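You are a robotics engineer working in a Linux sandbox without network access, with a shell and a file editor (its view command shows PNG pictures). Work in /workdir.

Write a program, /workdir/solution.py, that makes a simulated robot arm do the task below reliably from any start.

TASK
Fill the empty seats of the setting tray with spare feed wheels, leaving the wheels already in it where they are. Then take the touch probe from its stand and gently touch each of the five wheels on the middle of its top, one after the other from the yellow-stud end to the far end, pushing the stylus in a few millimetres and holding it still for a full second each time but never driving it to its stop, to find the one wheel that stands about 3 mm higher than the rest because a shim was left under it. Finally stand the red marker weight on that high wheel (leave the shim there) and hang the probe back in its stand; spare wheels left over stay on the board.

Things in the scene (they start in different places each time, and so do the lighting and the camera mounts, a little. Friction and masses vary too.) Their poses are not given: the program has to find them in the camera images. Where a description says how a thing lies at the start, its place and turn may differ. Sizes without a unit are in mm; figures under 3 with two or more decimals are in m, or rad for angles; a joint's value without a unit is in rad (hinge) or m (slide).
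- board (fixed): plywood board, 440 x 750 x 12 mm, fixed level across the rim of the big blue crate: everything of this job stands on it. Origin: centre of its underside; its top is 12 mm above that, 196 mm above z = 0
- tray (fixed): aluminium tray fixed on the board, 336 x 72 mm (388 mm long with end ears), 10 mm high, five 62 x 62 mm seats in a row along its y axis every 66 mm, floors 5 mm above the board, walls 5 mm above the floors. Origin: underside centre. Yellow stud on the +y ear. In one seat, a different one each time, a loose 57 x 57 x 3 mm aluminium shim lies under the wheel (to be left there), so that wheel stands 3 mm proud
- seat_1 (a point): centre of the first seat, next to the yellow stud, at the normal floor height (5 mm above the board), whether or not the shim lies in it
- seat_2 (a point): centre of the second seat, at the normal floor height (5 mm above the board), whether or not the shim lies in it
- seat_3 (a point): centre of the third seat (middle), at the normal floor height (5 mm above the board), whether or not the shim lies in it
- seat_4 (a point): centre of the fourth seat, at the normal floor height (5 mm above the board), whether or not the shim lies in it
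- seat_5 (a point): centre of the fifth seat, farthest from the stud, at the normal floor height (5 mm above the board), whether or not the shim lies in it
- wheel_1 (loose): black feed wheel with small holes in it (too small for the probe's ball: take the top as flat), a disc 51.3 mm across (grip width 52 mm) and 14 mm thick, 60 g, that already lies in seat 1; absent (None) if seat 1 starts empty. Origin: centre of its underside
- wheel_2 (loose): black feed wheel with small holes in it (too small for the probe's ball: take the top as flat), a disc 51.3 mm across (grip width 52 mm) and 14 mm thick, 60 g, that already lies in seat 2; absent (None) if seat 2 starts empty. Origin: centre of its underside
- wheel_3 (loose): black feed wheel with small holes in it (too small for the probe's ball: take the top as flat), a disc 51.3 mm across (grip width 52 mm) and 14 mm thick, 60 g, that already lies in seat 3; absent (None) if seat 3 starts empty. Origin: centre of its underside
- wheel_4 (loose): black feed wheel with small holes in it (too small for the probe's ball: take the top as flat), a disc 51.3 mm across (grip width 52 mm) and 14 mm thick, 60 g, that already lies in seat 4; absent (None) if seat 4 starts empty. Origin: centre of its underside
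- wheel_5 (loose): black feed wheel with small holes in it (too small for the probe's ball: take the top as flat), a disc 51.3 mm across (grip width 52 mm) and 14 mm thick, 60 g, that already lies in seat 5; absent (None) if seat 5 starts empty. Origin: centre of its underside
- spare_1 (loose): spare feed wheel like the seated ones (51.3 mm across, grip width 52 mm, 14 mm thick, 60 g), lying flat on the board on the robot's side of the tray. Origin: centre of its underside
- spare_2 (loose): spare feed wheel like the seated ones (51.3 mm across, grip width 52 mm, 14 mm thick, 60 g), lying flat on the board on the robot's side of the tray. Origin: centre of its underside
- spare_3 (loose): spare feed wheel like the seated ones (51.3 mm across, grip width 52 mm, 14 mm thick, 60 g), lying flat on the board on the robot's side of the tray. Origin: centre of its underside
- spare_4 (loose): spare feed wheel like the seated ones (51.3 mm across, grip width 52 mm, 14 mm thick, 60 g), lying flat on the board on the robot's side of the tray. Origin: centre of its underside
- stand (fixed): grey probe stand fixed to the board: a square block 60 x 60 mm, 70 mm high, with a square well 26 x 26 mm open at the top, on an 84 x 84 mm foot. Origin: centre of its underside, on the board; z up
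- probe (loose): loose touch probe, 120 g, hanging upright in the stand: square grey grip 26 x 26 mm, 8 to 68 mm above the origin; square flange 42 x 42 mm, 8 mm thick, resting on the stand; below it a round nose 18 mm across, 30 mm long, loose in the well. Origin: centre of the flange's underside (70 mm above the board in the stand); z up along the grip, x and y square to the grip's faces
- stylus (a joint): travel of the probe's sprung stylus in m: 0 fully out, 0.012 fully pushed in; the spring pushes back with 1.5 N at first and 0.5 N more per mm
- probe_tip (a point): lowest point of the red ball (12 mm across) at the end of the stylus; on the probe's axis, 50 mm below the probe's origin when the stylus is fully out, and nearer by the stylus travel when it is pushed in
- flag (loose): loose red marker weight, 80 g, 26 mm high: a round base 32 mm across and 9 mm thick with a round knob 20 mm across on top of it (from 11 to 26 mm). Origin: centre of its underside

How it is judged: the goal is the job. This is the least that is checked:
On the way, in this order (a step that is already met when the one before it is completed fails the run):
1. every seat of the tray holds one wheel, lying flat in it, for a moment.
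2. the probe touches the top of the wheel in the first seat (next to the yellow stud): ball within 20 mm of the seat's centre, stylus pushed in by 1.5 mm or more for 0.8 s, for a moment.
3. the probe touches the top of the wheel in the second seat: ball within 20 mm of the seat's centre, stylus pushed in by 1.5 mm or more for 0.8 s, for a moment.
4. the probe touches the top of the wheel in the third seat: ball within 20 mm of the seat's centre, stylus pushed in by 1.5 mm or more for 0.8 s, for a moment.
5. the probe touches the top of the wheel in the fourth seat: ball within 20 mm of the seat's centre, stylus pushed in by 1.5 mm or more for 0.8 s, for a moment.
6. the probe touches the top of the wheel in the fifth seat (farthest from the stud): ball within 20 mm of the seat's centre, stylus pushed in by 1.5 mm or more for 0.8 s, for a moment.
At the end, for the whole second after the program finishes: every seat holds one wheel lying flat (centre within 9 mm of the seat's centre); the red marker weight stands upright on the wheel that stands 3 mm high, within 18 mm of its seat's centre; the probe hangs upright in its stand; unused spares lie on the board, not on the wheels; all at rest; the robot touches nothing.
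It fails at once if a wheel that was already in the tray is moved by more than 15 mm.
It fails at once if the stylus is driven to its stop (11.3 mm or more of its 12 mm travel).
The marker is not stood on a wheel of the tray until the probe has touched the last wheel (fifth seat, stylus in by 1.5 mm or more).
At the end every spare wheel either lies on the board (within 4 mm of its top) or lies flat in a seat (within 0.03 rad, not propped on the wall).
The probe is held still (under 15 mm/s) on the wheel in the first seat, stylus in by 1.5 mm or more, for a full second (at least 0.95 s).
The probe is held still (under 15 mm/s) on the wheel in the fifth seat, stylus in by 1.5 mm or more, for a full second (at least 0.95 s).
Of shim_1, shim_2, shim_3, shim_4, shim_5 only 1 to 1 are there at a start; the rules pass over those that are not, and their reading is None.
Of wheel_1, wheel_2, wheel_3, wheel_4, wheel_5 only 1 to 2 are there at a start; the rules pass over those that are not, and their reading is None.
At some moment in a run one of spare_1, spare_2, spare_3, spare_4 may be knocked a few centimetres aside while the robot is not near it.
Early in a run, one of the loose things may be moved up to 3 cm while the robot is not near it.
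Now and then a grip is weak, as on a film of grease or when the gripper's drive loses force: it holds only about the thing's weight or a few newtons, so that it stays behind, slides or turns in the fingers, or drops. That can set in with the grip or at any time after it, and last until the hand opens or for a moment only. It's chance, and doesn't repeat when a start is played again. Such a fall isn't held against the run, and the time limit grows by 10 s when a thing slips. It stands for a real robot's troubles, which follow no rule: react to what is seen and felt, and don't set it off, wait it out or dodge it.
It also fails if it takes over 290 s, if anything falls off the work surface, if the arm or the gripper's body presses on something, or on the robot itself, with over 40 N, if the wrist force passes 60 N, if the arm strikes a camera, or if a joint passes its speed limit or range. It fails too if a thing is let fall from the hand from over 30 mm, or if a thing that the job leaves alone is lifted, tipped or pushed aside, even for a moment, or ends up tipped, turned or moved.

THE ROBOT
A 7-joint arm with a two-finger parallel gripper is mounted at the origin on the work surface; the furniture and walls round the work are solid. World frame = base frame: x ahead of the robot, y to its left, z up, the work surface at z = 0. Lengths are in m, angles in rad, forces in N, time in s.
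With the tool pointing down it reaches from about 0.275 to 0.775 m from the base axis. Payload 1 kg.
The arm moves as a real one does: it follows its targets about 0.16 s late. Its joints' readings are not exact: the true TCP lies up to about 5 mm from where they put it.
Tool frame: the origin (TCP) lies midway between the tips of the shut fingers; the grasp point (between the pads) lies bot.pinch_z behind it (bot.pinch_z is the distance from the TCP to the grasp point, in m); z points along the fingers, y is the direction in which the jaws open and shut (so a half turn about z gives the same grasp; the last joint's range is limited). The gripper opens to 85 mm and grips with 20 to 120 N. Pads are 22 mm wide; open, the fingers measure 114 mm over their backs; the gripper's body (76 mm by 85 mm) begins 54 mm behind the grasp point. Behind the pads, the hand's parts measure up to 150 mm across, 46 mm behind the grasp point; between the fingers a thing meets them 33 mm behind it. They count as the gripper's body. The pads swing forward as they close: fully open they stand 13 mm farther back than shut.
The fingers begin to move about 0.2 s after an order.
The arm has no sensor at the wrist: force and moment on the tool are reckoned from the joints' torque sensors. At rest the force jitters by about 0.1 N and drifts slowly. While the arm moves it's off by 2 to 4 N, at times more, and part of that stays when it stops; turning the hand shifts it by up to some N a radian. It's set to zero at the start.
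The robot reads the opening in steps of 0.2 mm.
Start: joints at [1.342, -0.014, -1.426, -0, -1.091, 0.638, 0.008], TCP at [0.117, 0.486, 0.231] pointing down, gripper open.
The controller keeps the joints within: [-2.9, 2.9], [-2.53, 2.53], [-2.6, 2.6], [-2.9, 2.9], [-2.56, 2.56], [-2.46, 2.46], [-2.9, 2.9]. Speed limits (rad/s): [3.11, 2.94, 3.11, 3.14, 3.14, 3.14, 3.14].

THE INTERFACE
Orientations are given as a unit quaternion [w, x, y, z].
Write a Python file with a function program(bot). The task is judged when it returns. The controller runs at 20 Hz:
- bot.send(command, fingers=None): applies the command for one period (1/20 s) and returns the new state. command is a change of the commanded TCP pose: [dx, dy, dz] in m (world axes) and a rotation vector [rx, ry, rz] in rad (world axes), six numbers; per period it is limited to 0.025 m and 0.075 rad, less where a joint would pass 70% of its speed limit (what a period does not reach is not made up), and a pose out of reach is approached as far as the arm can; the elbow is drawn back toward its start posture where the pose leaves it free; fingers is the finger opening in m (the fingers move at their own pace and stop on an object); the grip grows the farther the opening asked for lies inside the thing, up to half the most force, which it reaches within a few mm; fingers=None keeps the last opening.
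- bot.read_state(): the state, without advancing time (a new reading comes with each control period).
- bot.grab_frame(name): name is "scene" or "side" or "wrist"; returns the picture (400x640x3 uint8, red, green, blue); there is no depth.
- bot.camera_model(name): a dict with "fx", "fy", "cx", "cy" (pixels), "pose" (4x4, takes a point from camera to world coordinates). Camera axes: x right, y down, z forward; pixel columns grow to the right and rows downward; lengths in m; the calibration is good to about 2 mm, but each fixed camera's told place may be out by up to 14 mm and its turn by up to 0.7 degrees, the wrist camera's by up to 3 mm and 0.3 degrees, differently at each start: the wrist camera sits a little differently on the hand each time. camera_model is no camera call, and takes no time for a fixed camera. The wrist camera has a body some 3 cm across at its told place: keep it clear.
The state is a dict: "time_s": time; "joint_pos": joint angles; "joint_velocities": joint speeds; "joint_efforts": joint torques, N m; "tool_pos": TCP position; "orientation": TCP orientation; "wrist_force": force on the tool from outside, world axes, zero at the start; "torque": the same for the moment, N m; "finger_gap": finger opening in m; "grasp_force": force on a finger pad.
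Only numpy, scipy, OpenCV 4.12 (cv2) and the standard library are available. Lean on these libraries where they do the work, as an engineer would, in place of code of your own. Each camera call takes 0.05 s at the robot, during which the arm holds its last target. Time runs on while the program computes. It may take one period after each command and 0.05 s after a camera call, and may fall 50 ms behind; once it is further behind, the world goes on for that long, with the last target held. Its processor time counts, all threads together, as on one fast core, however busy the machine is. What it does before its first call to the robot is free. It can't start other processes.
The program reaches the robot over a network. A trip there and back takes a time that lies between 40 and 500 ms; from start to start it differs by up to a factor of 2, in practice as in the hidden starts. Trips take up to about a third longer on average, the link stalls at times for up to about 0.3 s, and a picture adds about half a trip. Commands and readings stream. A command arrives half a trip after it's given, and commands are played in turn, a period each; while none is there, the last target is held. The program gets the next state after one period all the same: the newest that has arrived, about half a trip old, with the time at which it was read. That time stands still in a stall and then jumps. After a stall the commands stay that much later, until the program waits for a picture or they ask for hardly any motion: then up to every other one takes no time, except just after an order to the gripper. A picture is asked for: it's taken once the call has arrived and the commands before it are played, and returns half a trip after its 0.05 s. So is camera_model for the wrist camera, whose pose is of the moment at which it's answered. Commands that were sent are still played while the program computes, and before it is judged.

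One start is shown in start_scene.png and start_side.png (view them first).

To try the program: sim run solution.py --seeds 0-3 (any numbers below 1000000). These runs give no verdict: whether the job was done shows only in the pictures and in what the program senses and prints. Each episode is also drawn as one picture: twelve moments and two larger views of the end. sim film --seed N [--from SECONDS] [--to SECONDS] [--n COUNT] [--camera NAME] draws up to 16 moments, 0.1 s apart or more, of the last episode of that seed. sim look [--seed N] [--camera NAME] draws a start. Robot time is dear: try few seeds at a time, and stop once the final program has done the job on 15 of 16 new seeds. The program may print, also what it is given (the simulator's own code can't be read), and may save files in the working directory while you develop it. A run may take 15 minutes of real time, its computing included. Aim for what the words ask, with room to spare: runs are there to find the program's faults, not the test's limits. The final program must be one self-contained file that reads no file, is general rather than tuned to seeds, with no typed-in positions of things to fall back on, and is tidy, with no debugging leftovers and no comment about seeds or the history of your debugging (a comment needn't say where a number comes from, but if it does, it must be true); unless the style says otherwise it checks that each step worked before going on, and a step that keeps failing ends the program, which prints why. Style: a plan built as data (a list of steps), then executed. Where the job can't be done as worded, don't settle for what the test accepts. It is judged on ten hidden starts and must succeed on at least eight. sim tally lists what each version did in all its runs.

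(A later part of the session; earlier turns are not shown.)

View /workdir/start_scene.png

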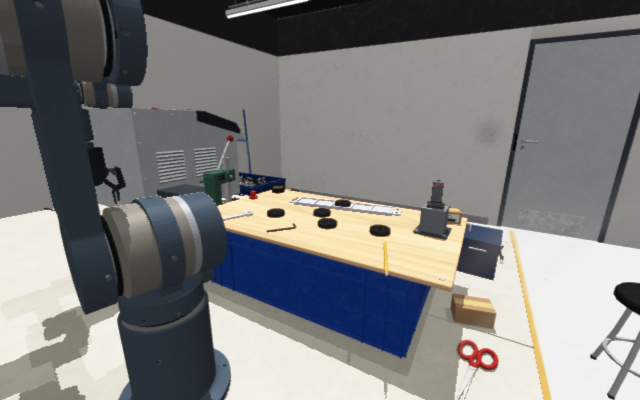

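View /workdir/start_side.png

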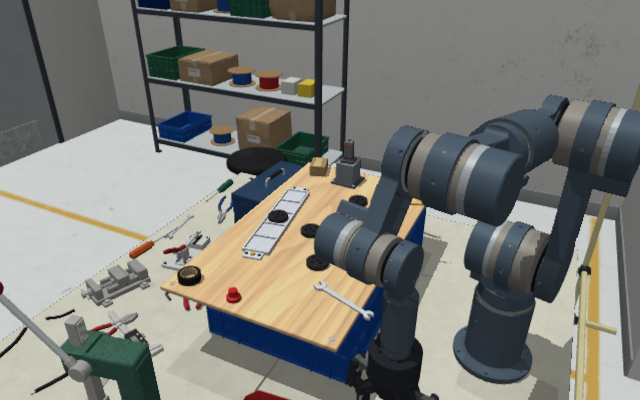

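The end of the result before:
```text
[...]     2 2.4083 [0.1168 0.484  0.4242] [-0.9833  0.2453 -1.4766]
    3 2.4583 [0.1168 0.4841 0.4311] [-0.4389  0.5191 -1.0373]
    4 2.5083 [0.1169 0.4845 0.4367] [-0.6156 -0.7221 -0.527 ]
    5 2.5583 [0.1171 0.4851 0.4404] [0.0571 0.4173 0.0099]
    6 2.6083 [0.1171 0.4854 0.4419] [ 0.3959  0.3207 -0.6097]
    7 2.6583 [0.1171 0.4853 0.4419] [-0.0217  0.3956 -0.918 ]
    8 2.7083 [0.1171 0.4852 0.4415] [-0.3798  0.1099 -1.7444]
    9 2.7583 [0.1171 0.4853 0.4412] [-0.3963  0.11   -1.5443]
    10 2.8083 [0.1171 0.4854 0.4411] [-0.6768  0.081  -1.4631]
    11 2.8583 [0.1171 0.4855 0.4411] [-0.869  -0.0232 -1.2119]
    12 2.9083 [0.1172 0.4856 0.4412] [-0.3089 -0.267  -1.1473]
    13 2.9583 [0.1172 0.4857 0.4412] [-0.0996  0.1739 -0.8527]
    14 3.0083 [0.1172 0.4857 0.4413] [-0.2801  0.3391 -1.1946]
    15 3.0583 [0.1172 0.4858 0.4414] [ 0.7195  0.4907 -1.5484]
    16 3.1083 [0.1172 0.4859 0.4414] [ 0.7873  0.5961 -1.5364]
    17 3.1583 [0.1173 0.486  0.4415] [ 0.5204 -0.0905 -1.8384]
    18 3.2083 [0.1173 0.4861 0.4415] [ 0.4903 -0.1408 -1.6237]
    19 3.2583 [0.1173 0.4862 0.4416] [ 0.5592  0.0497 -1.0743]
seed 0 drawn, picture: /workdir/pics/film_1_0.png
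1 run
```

```bash
cd /workdir; cat > dev/base.py <<'E'
import numpy as np, cv2, pickle, time
from scipy.spatial.transform import Rotation as R
np.set_printoptions(precision=4,suppress=True,linewidth=200)
def rot(s):
    q=s['orientation']; return R.from_quat([q[1],q[2],q[3],q[0]])
def down(yaw): return R.from_euler('z',yaw)*R.from_euler('x',np.pi)
class A:
    def __init__(s,bot):
        s.bot=bot; s.s=bot.read_state(); s.p=np.array(s.s['tool_pos']); s.r=rot(s.s)
    def move(s,p,r,v=0.25):
        p=np.array(p,float); d=p-s.p; w=(r*s.r.inv()).as_rotvec()
        n=int(max(np.linalg.norm(d)/v,np.linalg.norm(w)/0.8,0.3)*1.5*20)
        u=np.linspace(0,1,n+1); u=np.diff(3*u*u-2*u**3)
        for k in u: s.s=s.bot.send(list(d*k)+list(w*k))
        s.p=p;s.r=r
    def wait(s,t,f=None):
        for i in range(int(t*20)): s.s=s.bot.send([0]*6,f)
E
cat dev/base.py > dev/e2.py; cat >> dev/e2.py <<'E'
def program(bot):
    a=A(bot)
    tag=int(abs(bot.camera_model('side')['pose'][0][3])*1e6)%10000
    out=[(n,bot.grab_frame(n),bot.camera_model(n),a.s) for n in ['scene','side']]
    a.move(a.p+[0,0,0.2],a.r)
    for p in [(0.5,0.2,0.46),(0.5,0,0.46),(0.5,-0.2,0.46),(0.45,-0.25,0.38),(0.6,-0.1,0.3),(0.6,0.1,0.3)]:
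        a.move(p,down(0)); a.wait(0.8)
        im=bot.grab_frame('wrist'); cm=bot.camera_model('wrist'); a.wait(0.05)
        print(a.s['time_s'],a.s['tool_pos']-a.p,(rot(a.s)*a.r.inv()).as_rotvec(),a.s['joint_pos'],a.s['wrist_force'])
        out.append(('wrist',im,cm,a.s))
    print(tag)
    pickle.dump(out,open(f'd/e2_{tag}.pkl','wb'))
E
sim run dev/e2.py --seeds 0-3
cat > dev/show.py <<'E'
import pickle,sys,cv2,numpy as np
o=pickle.load(open(sys.argv[1],'rb'))
ims=[x[1][...,::-1] for x in o if x[0]=='wrist']
while len(ims)%2: ims.append(ims[0]*0)
cv2.imwrite('/workdir/d/v.png',np.vstack([np.hstack(ims[i:i+2]) for i in range(0,len(ims),2)]))
E
ls d
```

```text
seed 0: ran (19.09 s)
  peaks (forces smoothed over 0.04 s; joint_speed as a share of its limit): {'wrist_N': 1.1, 'joint_speed': 0.23}
  printed:
    5.775 [0.0005 0.0005 0.0002] [-0.0003 -0.0006 -0.    ] [ 0.3885  0.2153 -0.7483 -0.0007 -0.9792  1.1984  0.3881] [ 3.6595 -4.7804 -0.6684]
    8.2417 [-0.      0.0001  0.0007] [-0.0005 -0.0015 -0.0003] [ 0.0083  0.0949 -0.8618 -0.0007 -1.0463  1.1371  0.0082] [ 5.4443 -3.8202 -1.0253]
    10.7083 [0.0002 0.0003 0.0009] [-0.0003 -0.0019  0.    ] [-0.3732  0.209  -0.7564  0.0005 -0.9692  1.2052 -0.3729] [ 4.02   -4.578   0.1776]
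    12.5667 [-0.      0.0004  0.0004] [ 0.0003 -0.001   0.0001] [-0.4996  0.0616 -1.0597  0.0008 -1.0569  0.9626 -0.4993] [ 4.4185 -4.0073 -0.7008]
    15.1833 [0.0004 0.0005 0.0008] [ 0.0004 -0.002   0.0001] [-0.1585  0.3096 -0.9699  0.0008 -0.9245  0.9357 -0.1584] [ 3.2078 -5.5029 -0.8698]
    17.65 [0.0001 0.0003 0.0006] [-0.0001 -0.0014 -0.0001] [ 0.1721  0.3113 -0.9671 -0.0004 -0.9297  0.932   0.172 ] [ 3.4284 -6.4313 -1.4222]
    3659
seed 1: ran (18.21 s)
  peaks (forces smoothed over 0.04 s; joint_speed as a share of its limit): {'wrist_N': 1.11, 'joint_speed': 0.23}
  printed:
    5.5333 [0.0006 0.0005 0.0006] [-0.     -0.0015 -0.    ] [ 0.3885  0.2153 -0.7474 -0.0007 -0.9792  1.1983  0.3881] [-3.9363  1.676   0.8766]
    7.8833 [-0.      0.0001  0.0007] [-0.0006 -0.0014 -0.0003] [ 0.0083  0.0951 -0.8618 -0.0007 -1.0463  1.1371  0.0083] [-4.2873  0.6239  0.72  ]
    10.225 [0.0002 0.0003 0.0009] [-0.0003 -0.0019  0.    ] [-0.3732  0.209  -0.7564  0.0005 -0.9693  1.2051 -0.3729] [-4.5637  0.9397  0.1853]
    11.9667 [-0.      0.0004  0.0004] [ 0.0002 -0.001   0.0001] [-0.4996  0.0616 -1.0597  0.0008 -1.0569  0.9627 -0.4993] [-3.2496 -0.4603 -0.4845]
    14.4583 [0.0004 0.0005 0.0008] [ 0.0004 -0.002   0.0001] [-0.1585  0.3096 -0.9699  0.0008 -0.9245  0.9356 -0.1584] [-4.5637  1.4361 -0.9878]
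    16.8083 [0.0001 0.0003 0.0006] [-0.0001 -0.0014 -0.0001] [ 0.1721  0.3113 -0.9671 -0.0003 -0.9297  0.932   0.172 ] [-5.5486  0.0397  0.7613]
    4146
seed 2: ran (18.57 s)
  peaks (forces smoothed over 0.04 s; joint_speed as a share of its limit): {'wrist_N': 1.11, 'joint_speed': 0.23}
  printed:
    5.6333 [0.0005 0.0005 0.0004] [-0.0002 -0.0011 -0.    ] [ 0.3885  0.2153 -0.7479 -0.0007 -0.9792  1.1984  0.3881] [-2.029  -1.1499  0.518 ]
    8.025 [-0.      0.0001  0.0007] [-0.0005 -0.0015 -0.0003] [ 0.0083  0.095  -0.8618 -0.0007 -1.0463  1.1371  0.0083] [-2.4809 -0.6003 -0.3372]
    10.4167 [0.0003 0.0004 0.0009] [ 0.     -0.002   0.0002] [-0.3732  0.209  -0.7564  0.0009 -0.9692  1.2051 -0.3729] [-1.7954 -1.6834 -0.691 ]
    12.2167 [0.     0.0005 0.0004] [ 0.0004 -0.0011  0.0001] [-0.4996  0.0616 -1.0597  0.0009 -1.0569  0.9626 -0.4993] [ 0.0349 -1.8817  0.4352]
    14.7583 [0.0004 0.0006 0.0008] [ 0.0006 -0.002   0.0002] [-0.1585  0.3096 -0.9699  0.0009 -0.9245  0.9356 -0.1584] [-0.7693 -0.9543 -0.6579]
    17.15 [0.0002 0.0002 0.0006] [-0.0004 -0.0015 -0.0002] [ 0.1721  0.3113 -0.9671 -0.0006 -0.9297  0.932   0.172 ] [-1.1661 -2.4224 -1.0097]
    1438
seed 3: ran (17.95 s)
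  peaks (forces smoothed over 0.04 s; joint_speed as a share of its limit): {'wrist_N': 1.11, 'joint_speed': 0.23}
  printed:
    5.4667 [0.0006 0.0005 0.0007] [ 0.0001 -0.0017 -0.    ] [ 0.3885  0.2153 -0.7471 -0.0007 -0.9792  1.1983  0.3881] [ 0.4208 -1.543  -1.4515]
    7.7833 [-0.      0.0001  0.0007] [-0.0006 -0.0014 -0.0003] [ 0.0083  0.0951 -0.8617 -0.0007 -1.0463  1.1371  0.0083] [-0.3006 -2.4035 -1.7607]
    10.0917 [0.0002 0.0003 0.0009] [-0.0003 -0.0019  0.    ] [-0.3732  0.209  -0.7564  0.0005 -0.9693  1.2051 -0.3729] [-0.4938 -1.2202 -1.0192]
    11.8 [-0.      0.0004  0.0004] [ 0.0002 -0.001   0.0001] [-0.4995  0.0616 -1.0597  0.0008 -1.0568  0.9627 -0.4993] [-0.6057 -1.7771 -2.5183]
    14.2583 [0.0004 0.0005 0.0008] [ 0.0004 -0.002   0.0001] [-0.1585  0.3096 -0.9699  0.0008 -0.9245  0.9357 -0.1584] [-0.4272 -1.1223 -1.3467]
    16.5667 [0.0001 0.0003 0.0006] [-0.     -0.0014 -0.0001] [ 0.172   0.3113 -0.9671 -0.0003 -0.9297  0.9321  0.172 ] [ 0.231  -3.2003 -0.8211]
    4223
seed 0 drawn, picture: /workdir/pics/film_5_0.png
seed 1 drawn, picture: /workdir/pics/film_5_1.png
seed 2 drawn, picture: /workdir/pics/film_5_2.png
seed 3 drawn, picture: /workdir/pics/film_5_3.png
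4 run
e1_3659.pkl
e2_1438.pkl
e2_3659.pkl
e2_4146.pkl
e2_4223.pkl
```

```bash
cd /workdir; for t in 3659 4146 1438 4223; do python3 dev/show.py d/e2_$t.pkl; cp d/v.png d/v$t.png; done
```

View /workdir/d/v3659.png

View /workdir/d/v4146.png

View /workdir/d/v1438.png

View /workdir/d/v4223.png

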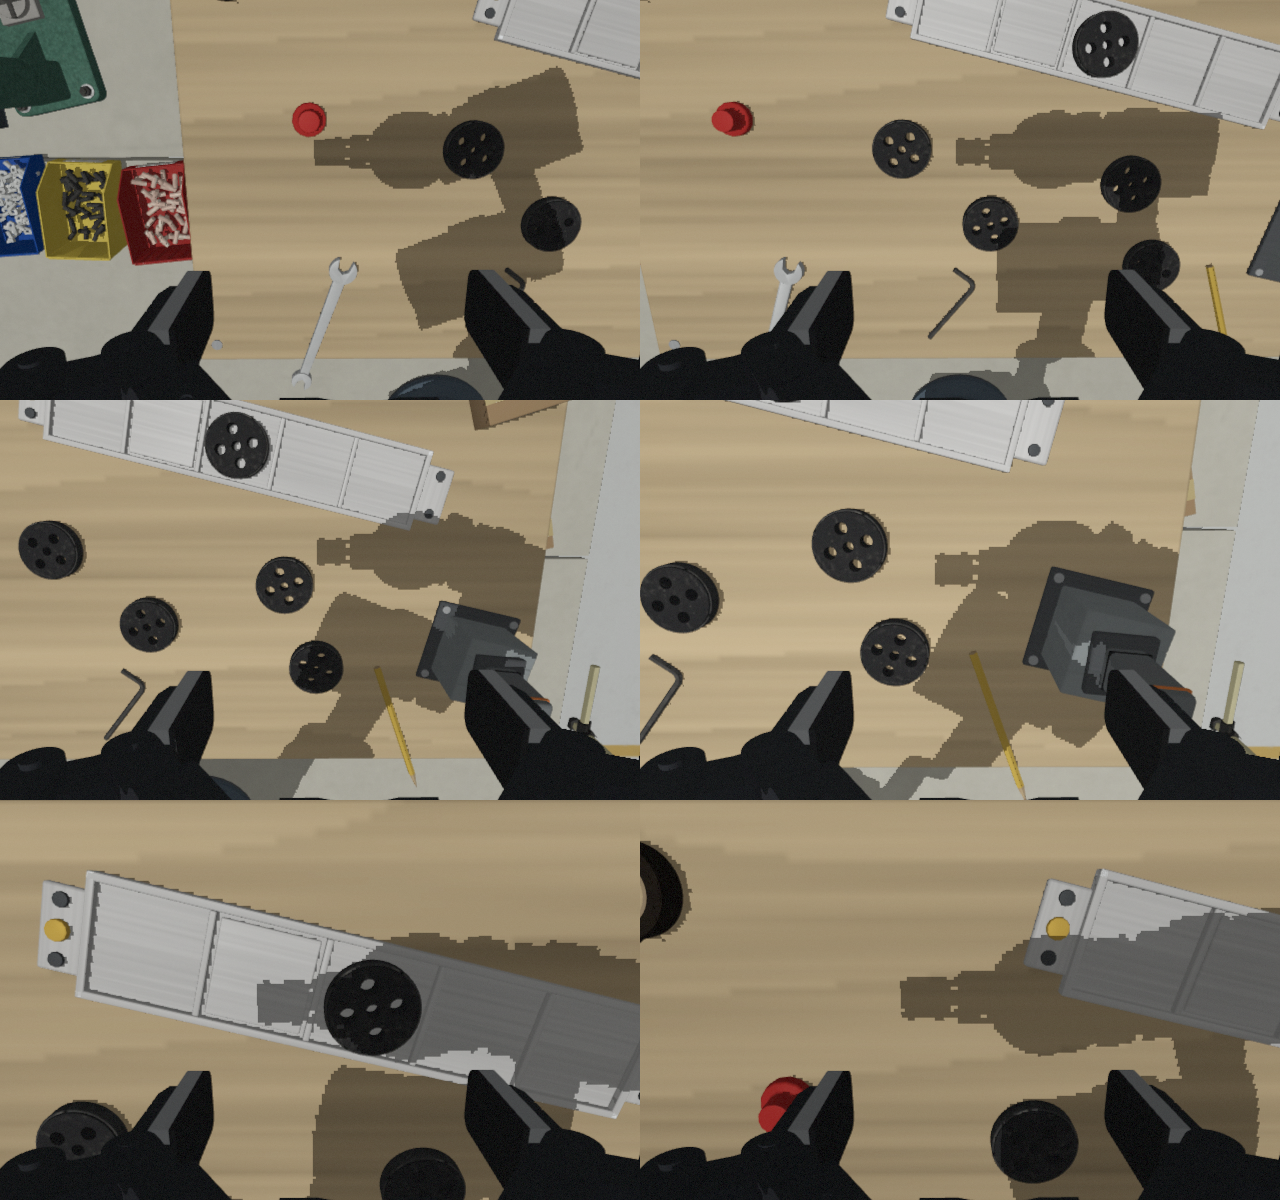

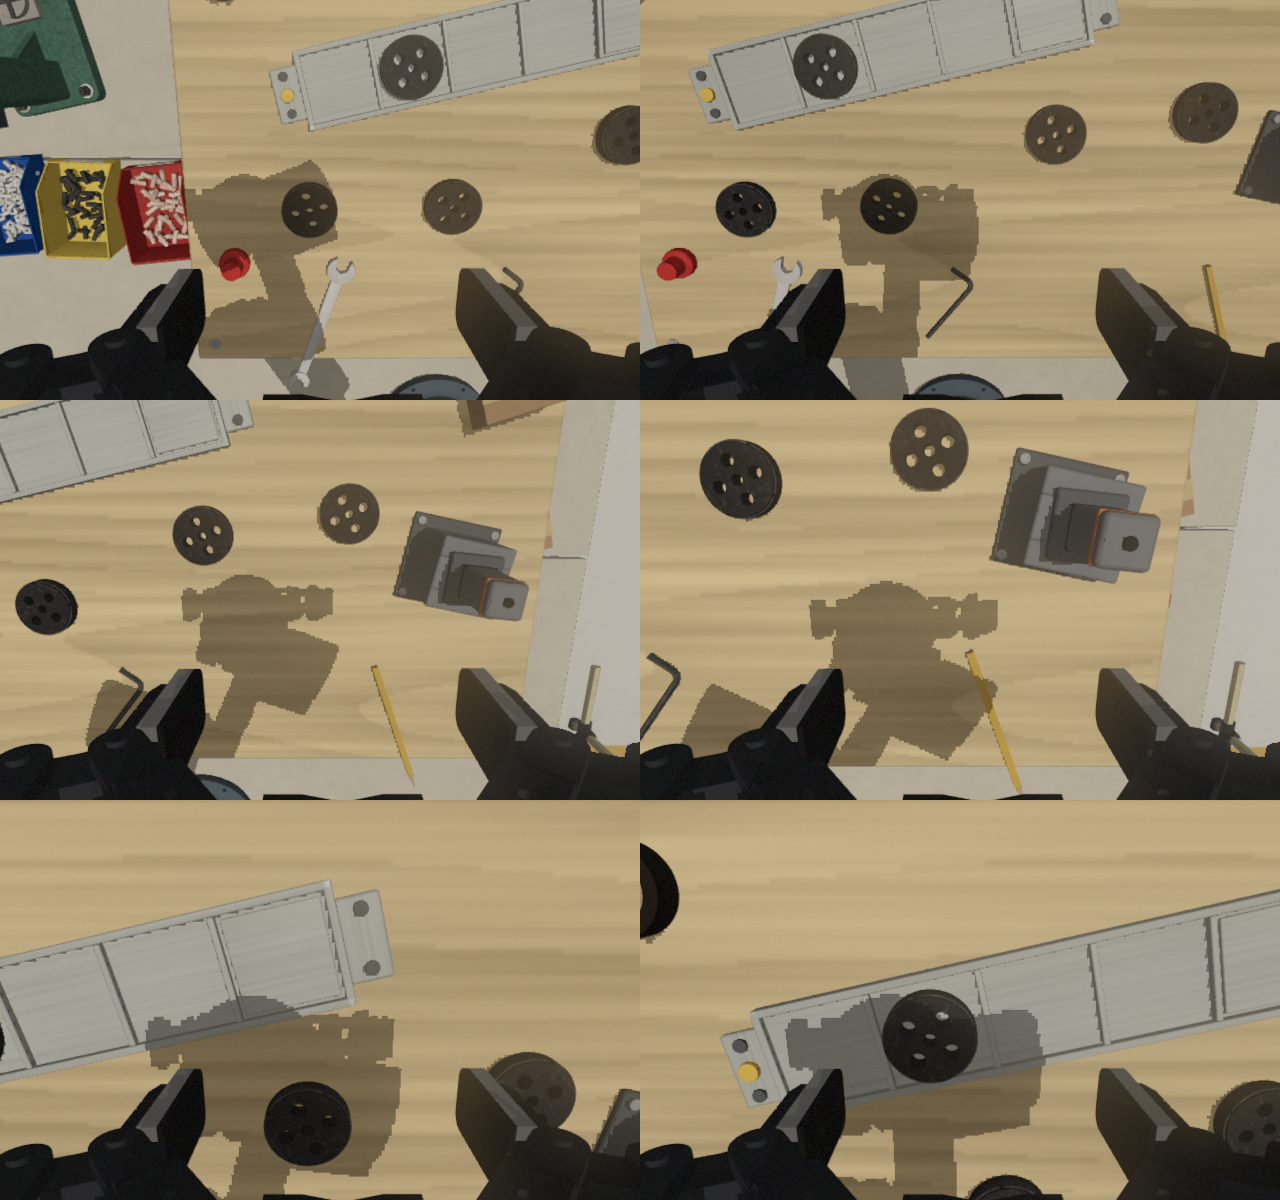

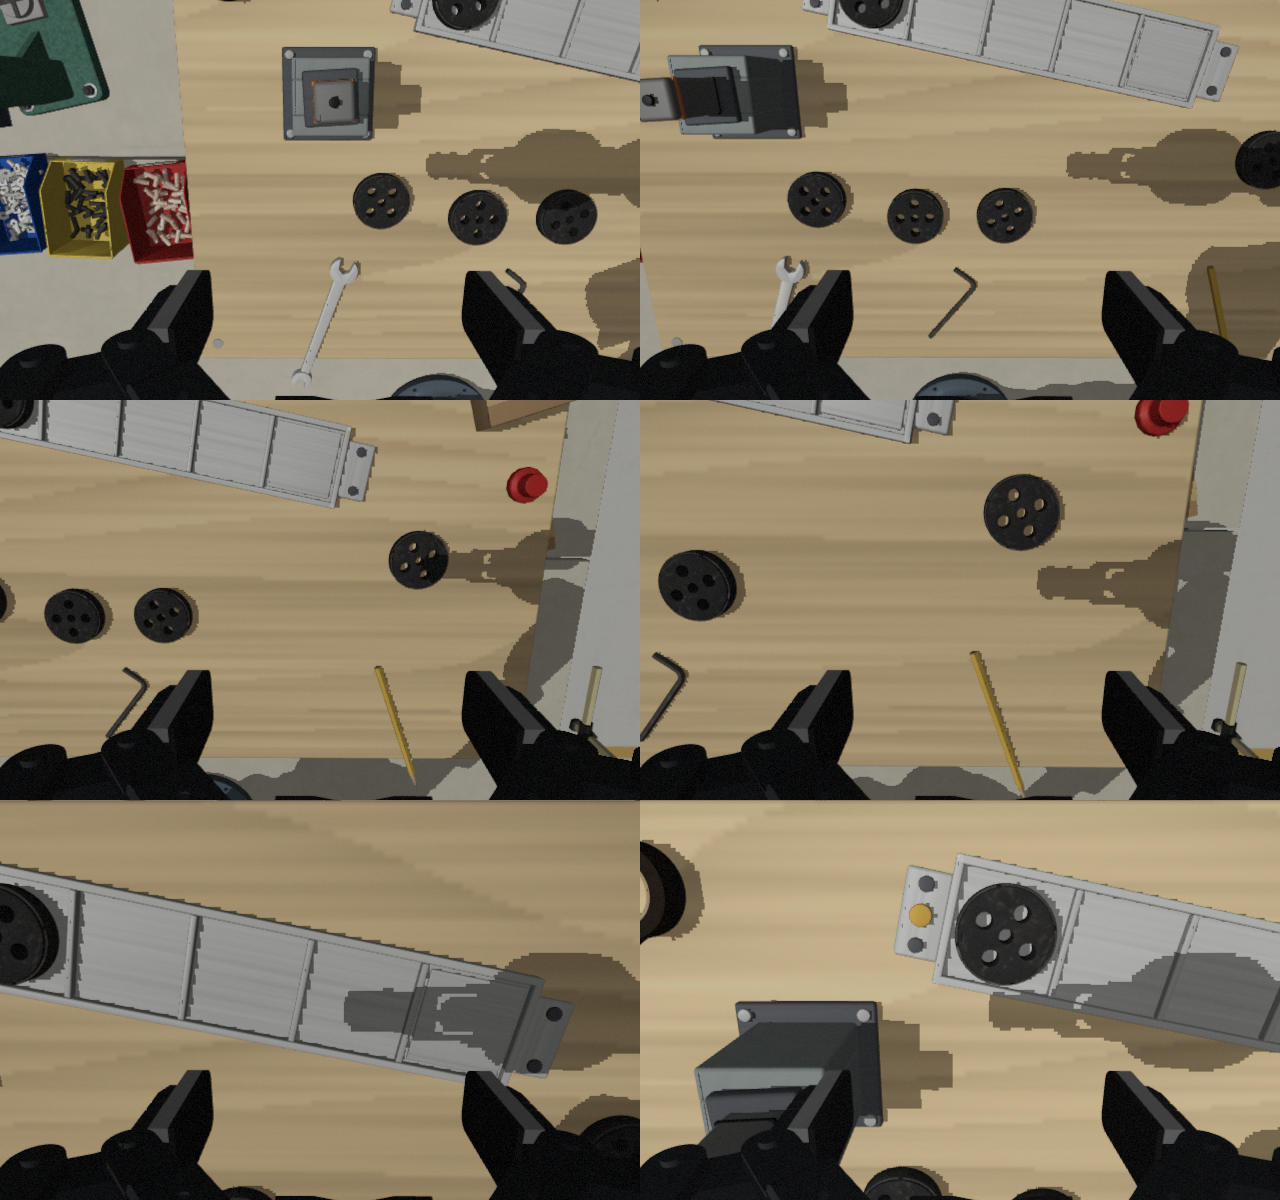

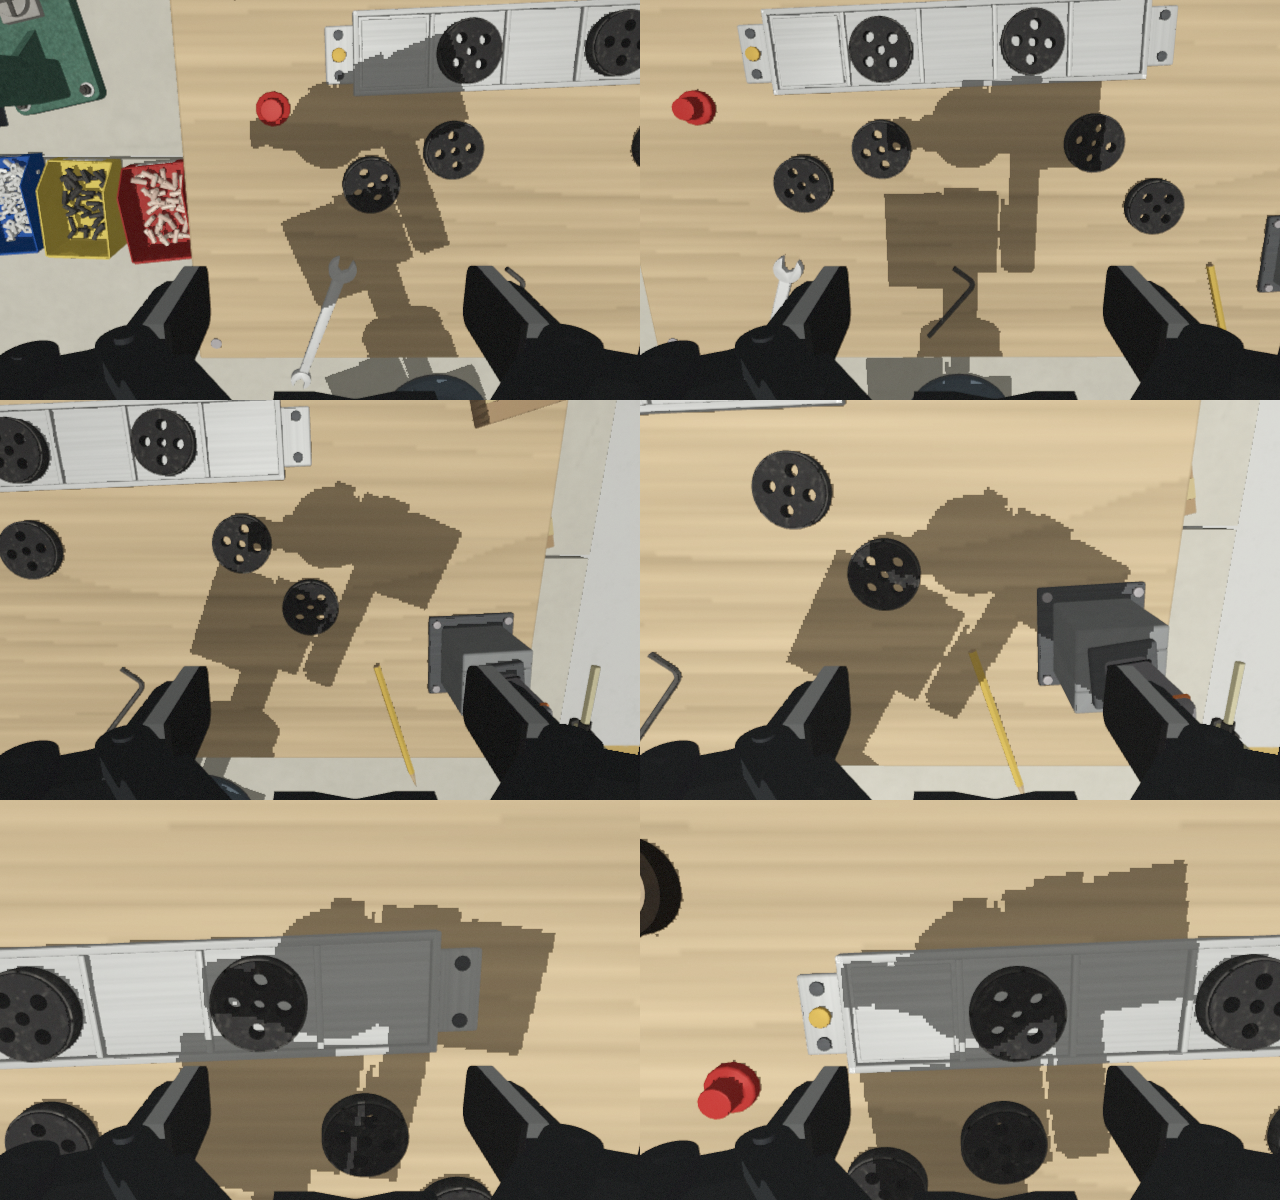

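```bash
cd /workdir; cat dev/base.py > dev/a1.py; cat >> dev/a1.py <<'E'
for t in [3659,4146,1438,4223]:
    o=pickle.load(open(f'd/e2_{t}.pkl','rb'))
    for n,im,cm,s in o[2:]:
        T=np.eye(4);T[:3,:3]=rot(s).as_matrix();T[:3,3]=s['tool_pos']
        X=np.linalg.inv(T)@cm['pose']
        print(t,X[:3,3]*1000,np.degrees(R.from_matrix(X[:3,:3]).as_euler('xyz')),cm['fx'],cm['cx'],cm['cy'])
L=lambda t,i:pickle.load(open(f'd/e2_{t}.pkl','rb'))[i][1][...,::-1]
z=lambda im,x,y,w,k:cv2.resize(im[y:y+w,x:x+w],(k,k),interpolation=cv2.INTER_CUBIC)
cv2.imwrite('d/v.png',np.vstack([np.hstack([z(L(4146,5),335,25,200,600),z(L(1438,2),270,35,120,600)]),np.hstack([z(L(1438,7),240,40,200,600),z(L(3659,0),400,170,70,600)])]))
E
python3 dev/a1.py
```

View /workdir/d/v.png

```text
3659 [  68.8448   -7.0944 -142.0173] [-15.5041  -0.0027  90.0074] 422.58564253504017 314.27912575459493 198.23969881480255
3659 [  68.863    -7.1034 -141.7242] [-15.5329   0.0089  90.0072] 422.58564253504017 314.27912575459493 198.23969881480255
3659 [  68.8627   -7.1033 -141.7221] [-15.5327   0.0089  90.0072] 422.58564253504017 314.27912575459493 198.23969881480255
3659 [  68.8689   -7.099  -141.7291] [-15.5325   0.0089  90.0076] 422.58564253504017 314.27912575459493 198.23969881480255
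3659 [  68.8602   -7.0938 -141.729 ] [-15.5324   0.0091  90.0083] 422.58564253504017 314.27912575459493 198.23969881480255
3659 [  68.8621   -7.0969 -141.7242] [-15.5328   0.0089  90.0081] 422.58564253504017 314.27912575459493 198.23969881480255
4146 [  68.8413   -7.096  -142.0904] [-15.4964  -0.0061  90.0073] 422.58564253504017 314.27912575459493 198.23969881480255
4146 [  68.8638   -7.1112 -141.7277] [-15.5323   0.0088  90.0068] 422.58564253504017 314.27912575459493 198.23969881480255
4146 [  68.8622   -7.1081 -141.7194] [-15.533    0.0091  90.0071] 422.58564253504017 314.27912575459493 198.23969881480255
4146 [  68.8767   -7.1026 -141.736 ] [-15.5318   0.0094  90.007 ] 422.58564253504017 314.27912575459493 198.23969881480255
4146 [  68.8572   -7.0981 -141.7268] [-15.5329   0.0091  90.0081] 422.58564253504017 314.27912575459493 198.23969881480255
4146 [  68.8636   -7.0905 -141.7226] [-15.5329   0.0089  90.0088] 422.58564253504017 314.27912575459493 198.23969881480255
1438 [  68.8401   -7.1007 -142.112 ] [-15.4942  -0.0067  90.0075] 422.58564253504017 314.27912575459493 198.23969881480255
1438 [  68.8644   -7.1135 -141.7233] [-15.5326   0.0089  90.0071] 422.58564253504017 314.27912575459493 198.23969881480255
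1438 [  68.8313   -7.026  -141.7136] [-15.5385   0.0229  90.018 ] 422.58564253504017 314.27912575459493 198.23969881480255
1438 [  68.8699   -7.1099 -141.7305] [-15.5325   0.0092  90.0073] 422.58564253504017 314.27912575459493 198.23969881480255
1438 [  68.8578   -7.1026 -141.7275] [-15.5325   0.009   90.0082] 422.58564253504017 314.27912575459493 198.23969881480255
1438 [  68.8628   -7.0986 -141.7228] [-15.5327   0.009   90.0085] 422.58564253504017 314.27912575459493 198.23969881480255
4223 [  68.8364   -7.0937 -142.1705] [-15.4885  -0.0092  90.0074] 422.58564253504017 314.27912575459493 198.23969881480255
4223 [  68.8648   -7.1154 -141.7253] [-15.5325   0.0088  90.0062] 422.58564253504017 314.27912575459493 198.23969881480255
4223 [  68.8609   -7.1075 -141.7134] [-15.534    0.0087  90.0076] 422.58564253504017 314.27912575459493 198.23969881480255
4223 [  68.8779   -7.1016 -141.74  ] [-15.5316   0.0096  90.0073] 422.58564253504017 314.27912575459493 198.23969881480255
4223 [  68.8571   -7.0943 -141.7296] [-15.5325   0.0091  90.0082] 422.58564253504017 314.27912575459493 198.23969881480255
4223 [  68.8618   -7.0892 -141.7202] [-15.5331   0.0092  90.0088] 422.58564253504017 314.27912575459493 198.23969881480255
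```

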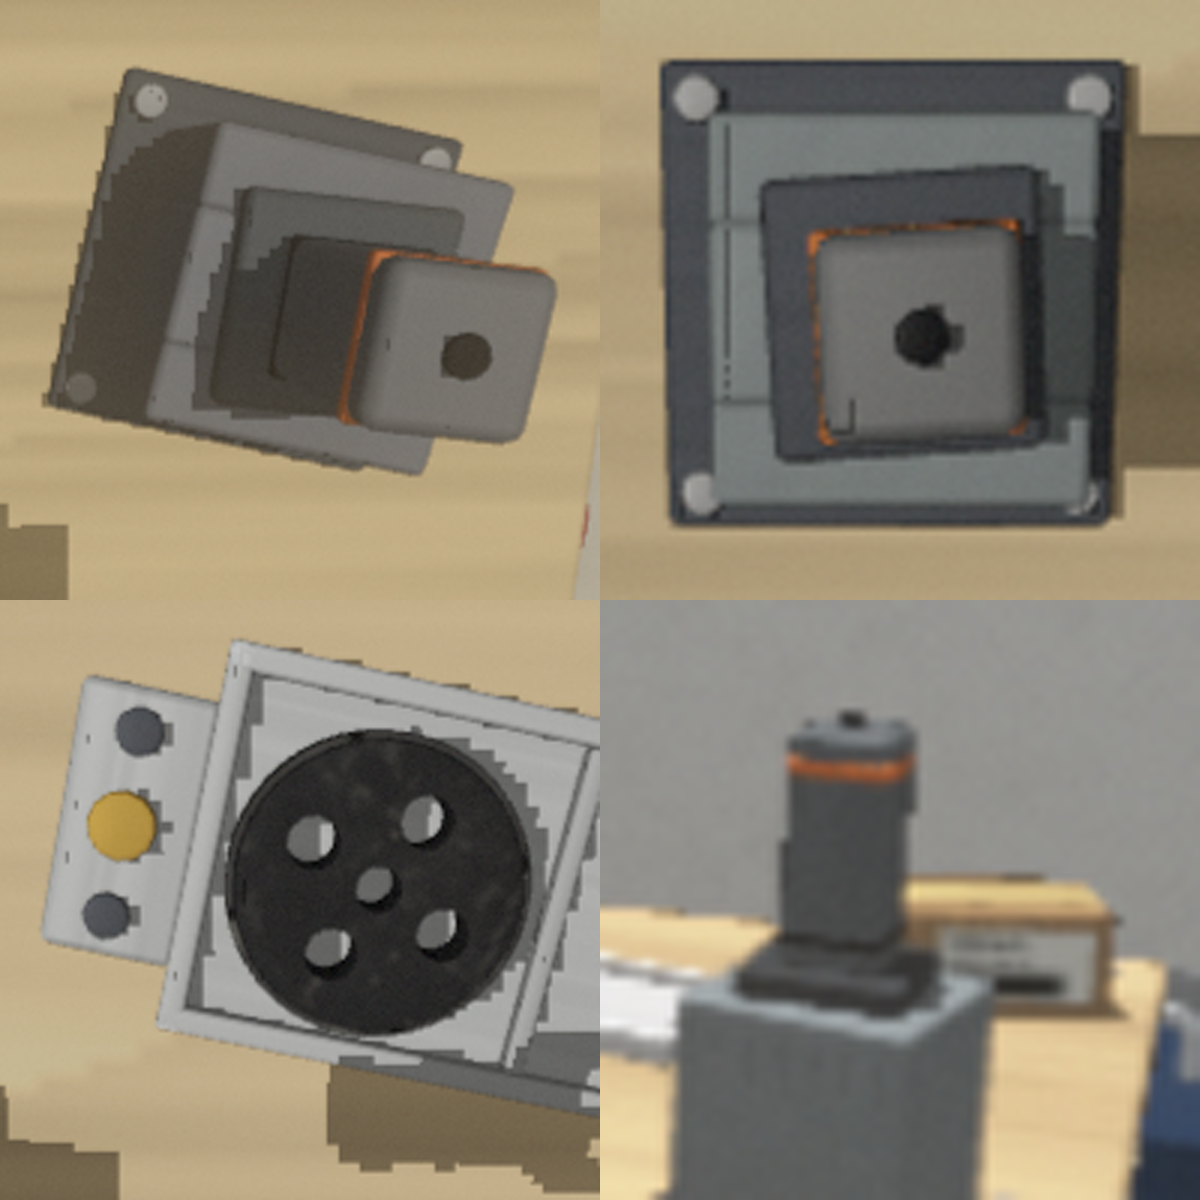

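```bash
cd /workdir; cat dev/base.py > dev/e3.py; cat >> dev/e3.py <<'E'
def program(bot):
    a=A(bot)
    tag=int(abs(bot.camera_model('side')['pose'][0][3])*1e6)%10000
    out=[]
    a.move(a.p+[0,0,0.2],a.r,0.4)
    r=down(0)*R.from_euler('y',np.radians(15.5))
    for p in [(0.45,0.22,0.54),(0.45,0,0.54),(0.45,-0.22,0.54)]:
        a.move(p,r,0.4); a.wait(0.7)
        im=bot.grab_frame('wrist'); cm=bot.camera_model('wrist'); a.wait(0.05)
        out.append(('wrist',im,cm,a.s))
    print(tag,a.s['tool_pos']-a.p,a.s['joint_pos'],cm['pose'])
    pickle.dump(out,open(f'd/e3_{tag}.pkl','wb'))
E
sim run dev/e3.py --seeds 0-9 | grep -A1 -E "ran|printed" | grep -v -E "peaks|printed|--"
python3 - <<'E'
import glob,pickle,cv2,numpy as np,os
fs=sorted(glob.glob('d/e3_*.pkl'),key=os.path.getmtime);print(fs)
rows=[np.hstack([x[1][...,::-1] for x in pickle.load(open(f,'rb'))]) for f in fs]
for k in range(2): cv2.imwrite(f'd/v{k}.png',cv2.resize(np.vstack(rows[5*k:5*k+5]),None,fx=.8,fy=.8,interpolation=cv2.INTER_AREA))
E
```

View /workdir/d/v0.png

View /workdir/d/v1.png

```text
seed 0: ran (9.72 s)
    3659 [0.0001 0.0004 0.0006] [-0.5768 -0.0404 -0.8495  0.1701 -1.0442  1.0525 -0.4739] [[-0.     -1.      0.0007  0.4784]
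seed 1: ran (9.33 s)
    4146 [0.0001 0.0004 0.0006] [-0.5767 -0.0404 -0.8495  0.1701 -1.0443  1.0524 -0.4739] [[ 0.     -1.      0.0007  0.4784]
seed 2: ran (9.48 s)
    1438 [0.0001 0.0004 0.0006] [-0.5767 -0.0404 -0.8495  0.1701 -1.0442  1.0524 -0.4739] [[-0.     -1.      0.0007  0.4784]
seed 3: ran (9.22 s)
    4223 [0.0001 0.0004 0.0006] [-0.5767 -0.0404 -0.8495  0.1701 -1.0443  1.0524 -0.4739] [[ 0.0001 -1.      0.0007  0.4784]
seed 4: ran (9.74 s)
    2793 [0.0001 0.0004 0.0006] [-0.5768 -0.0404 -0.8495  0.1701 -1.0442  1.0525 -0.4739] [[-0.0001 -1.      0.0007  0.4784]
seed 5: ran (9.72 s)
    700 [0.0001 0.0004 0.0006] [-0.5768 -0.0404 -0.8495  0.1701 -1.0442  1.0525 -0.4739] [[-0.0001 -1.      0.0007  0.4784]
seed 6: ran (9.57 s)
    4094 [0.0001 0.0004 0.0006] [-0.5767 -0.0404 -0.8495  0.1701 -1.0442  1.0524 -0.4739] [[-0.     -1.      0.0007  0.4784]
seed 7: ran (9.34 s)
    3817 [0.0001 0.0004 0.0006] [-0.5767 -0.0404 -0.8495  0.1701 -1.0443  1.0524 -0.4739] [[ 0.     -1.      0.0007  0.4784]
seed 8: ran (9.54 s)
    2616 [0.0001 0.0004 0.0006] [-0.5767 -0.0404 -0.8495  0.1701 -1.0442  1.0524 -0.4739] [[-0.     -1.      0.0007  0.4784]
seed 9: ran (9.6 s)
    3629 [0.0001 0.0004 0.0006] [-0.5767 -0.0404 -0.8495  0.1701 -1.0442  1.0524 -0.4739] [[-0.     -1.      0.0007  0.4784]
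['d/e3_1438.pkl', 'd/e3_4223.pkl', 'd/e3_3659.pkl', 'd/e3_4146.pkl', 'd/e3_4094.pkl', 'd/e3_700.pkl', 'd/e3_2793.pkl', 'd/e3_3817.pkl', 'd/e3_2616.pkl', 'd/e3_3629.pkl']
```

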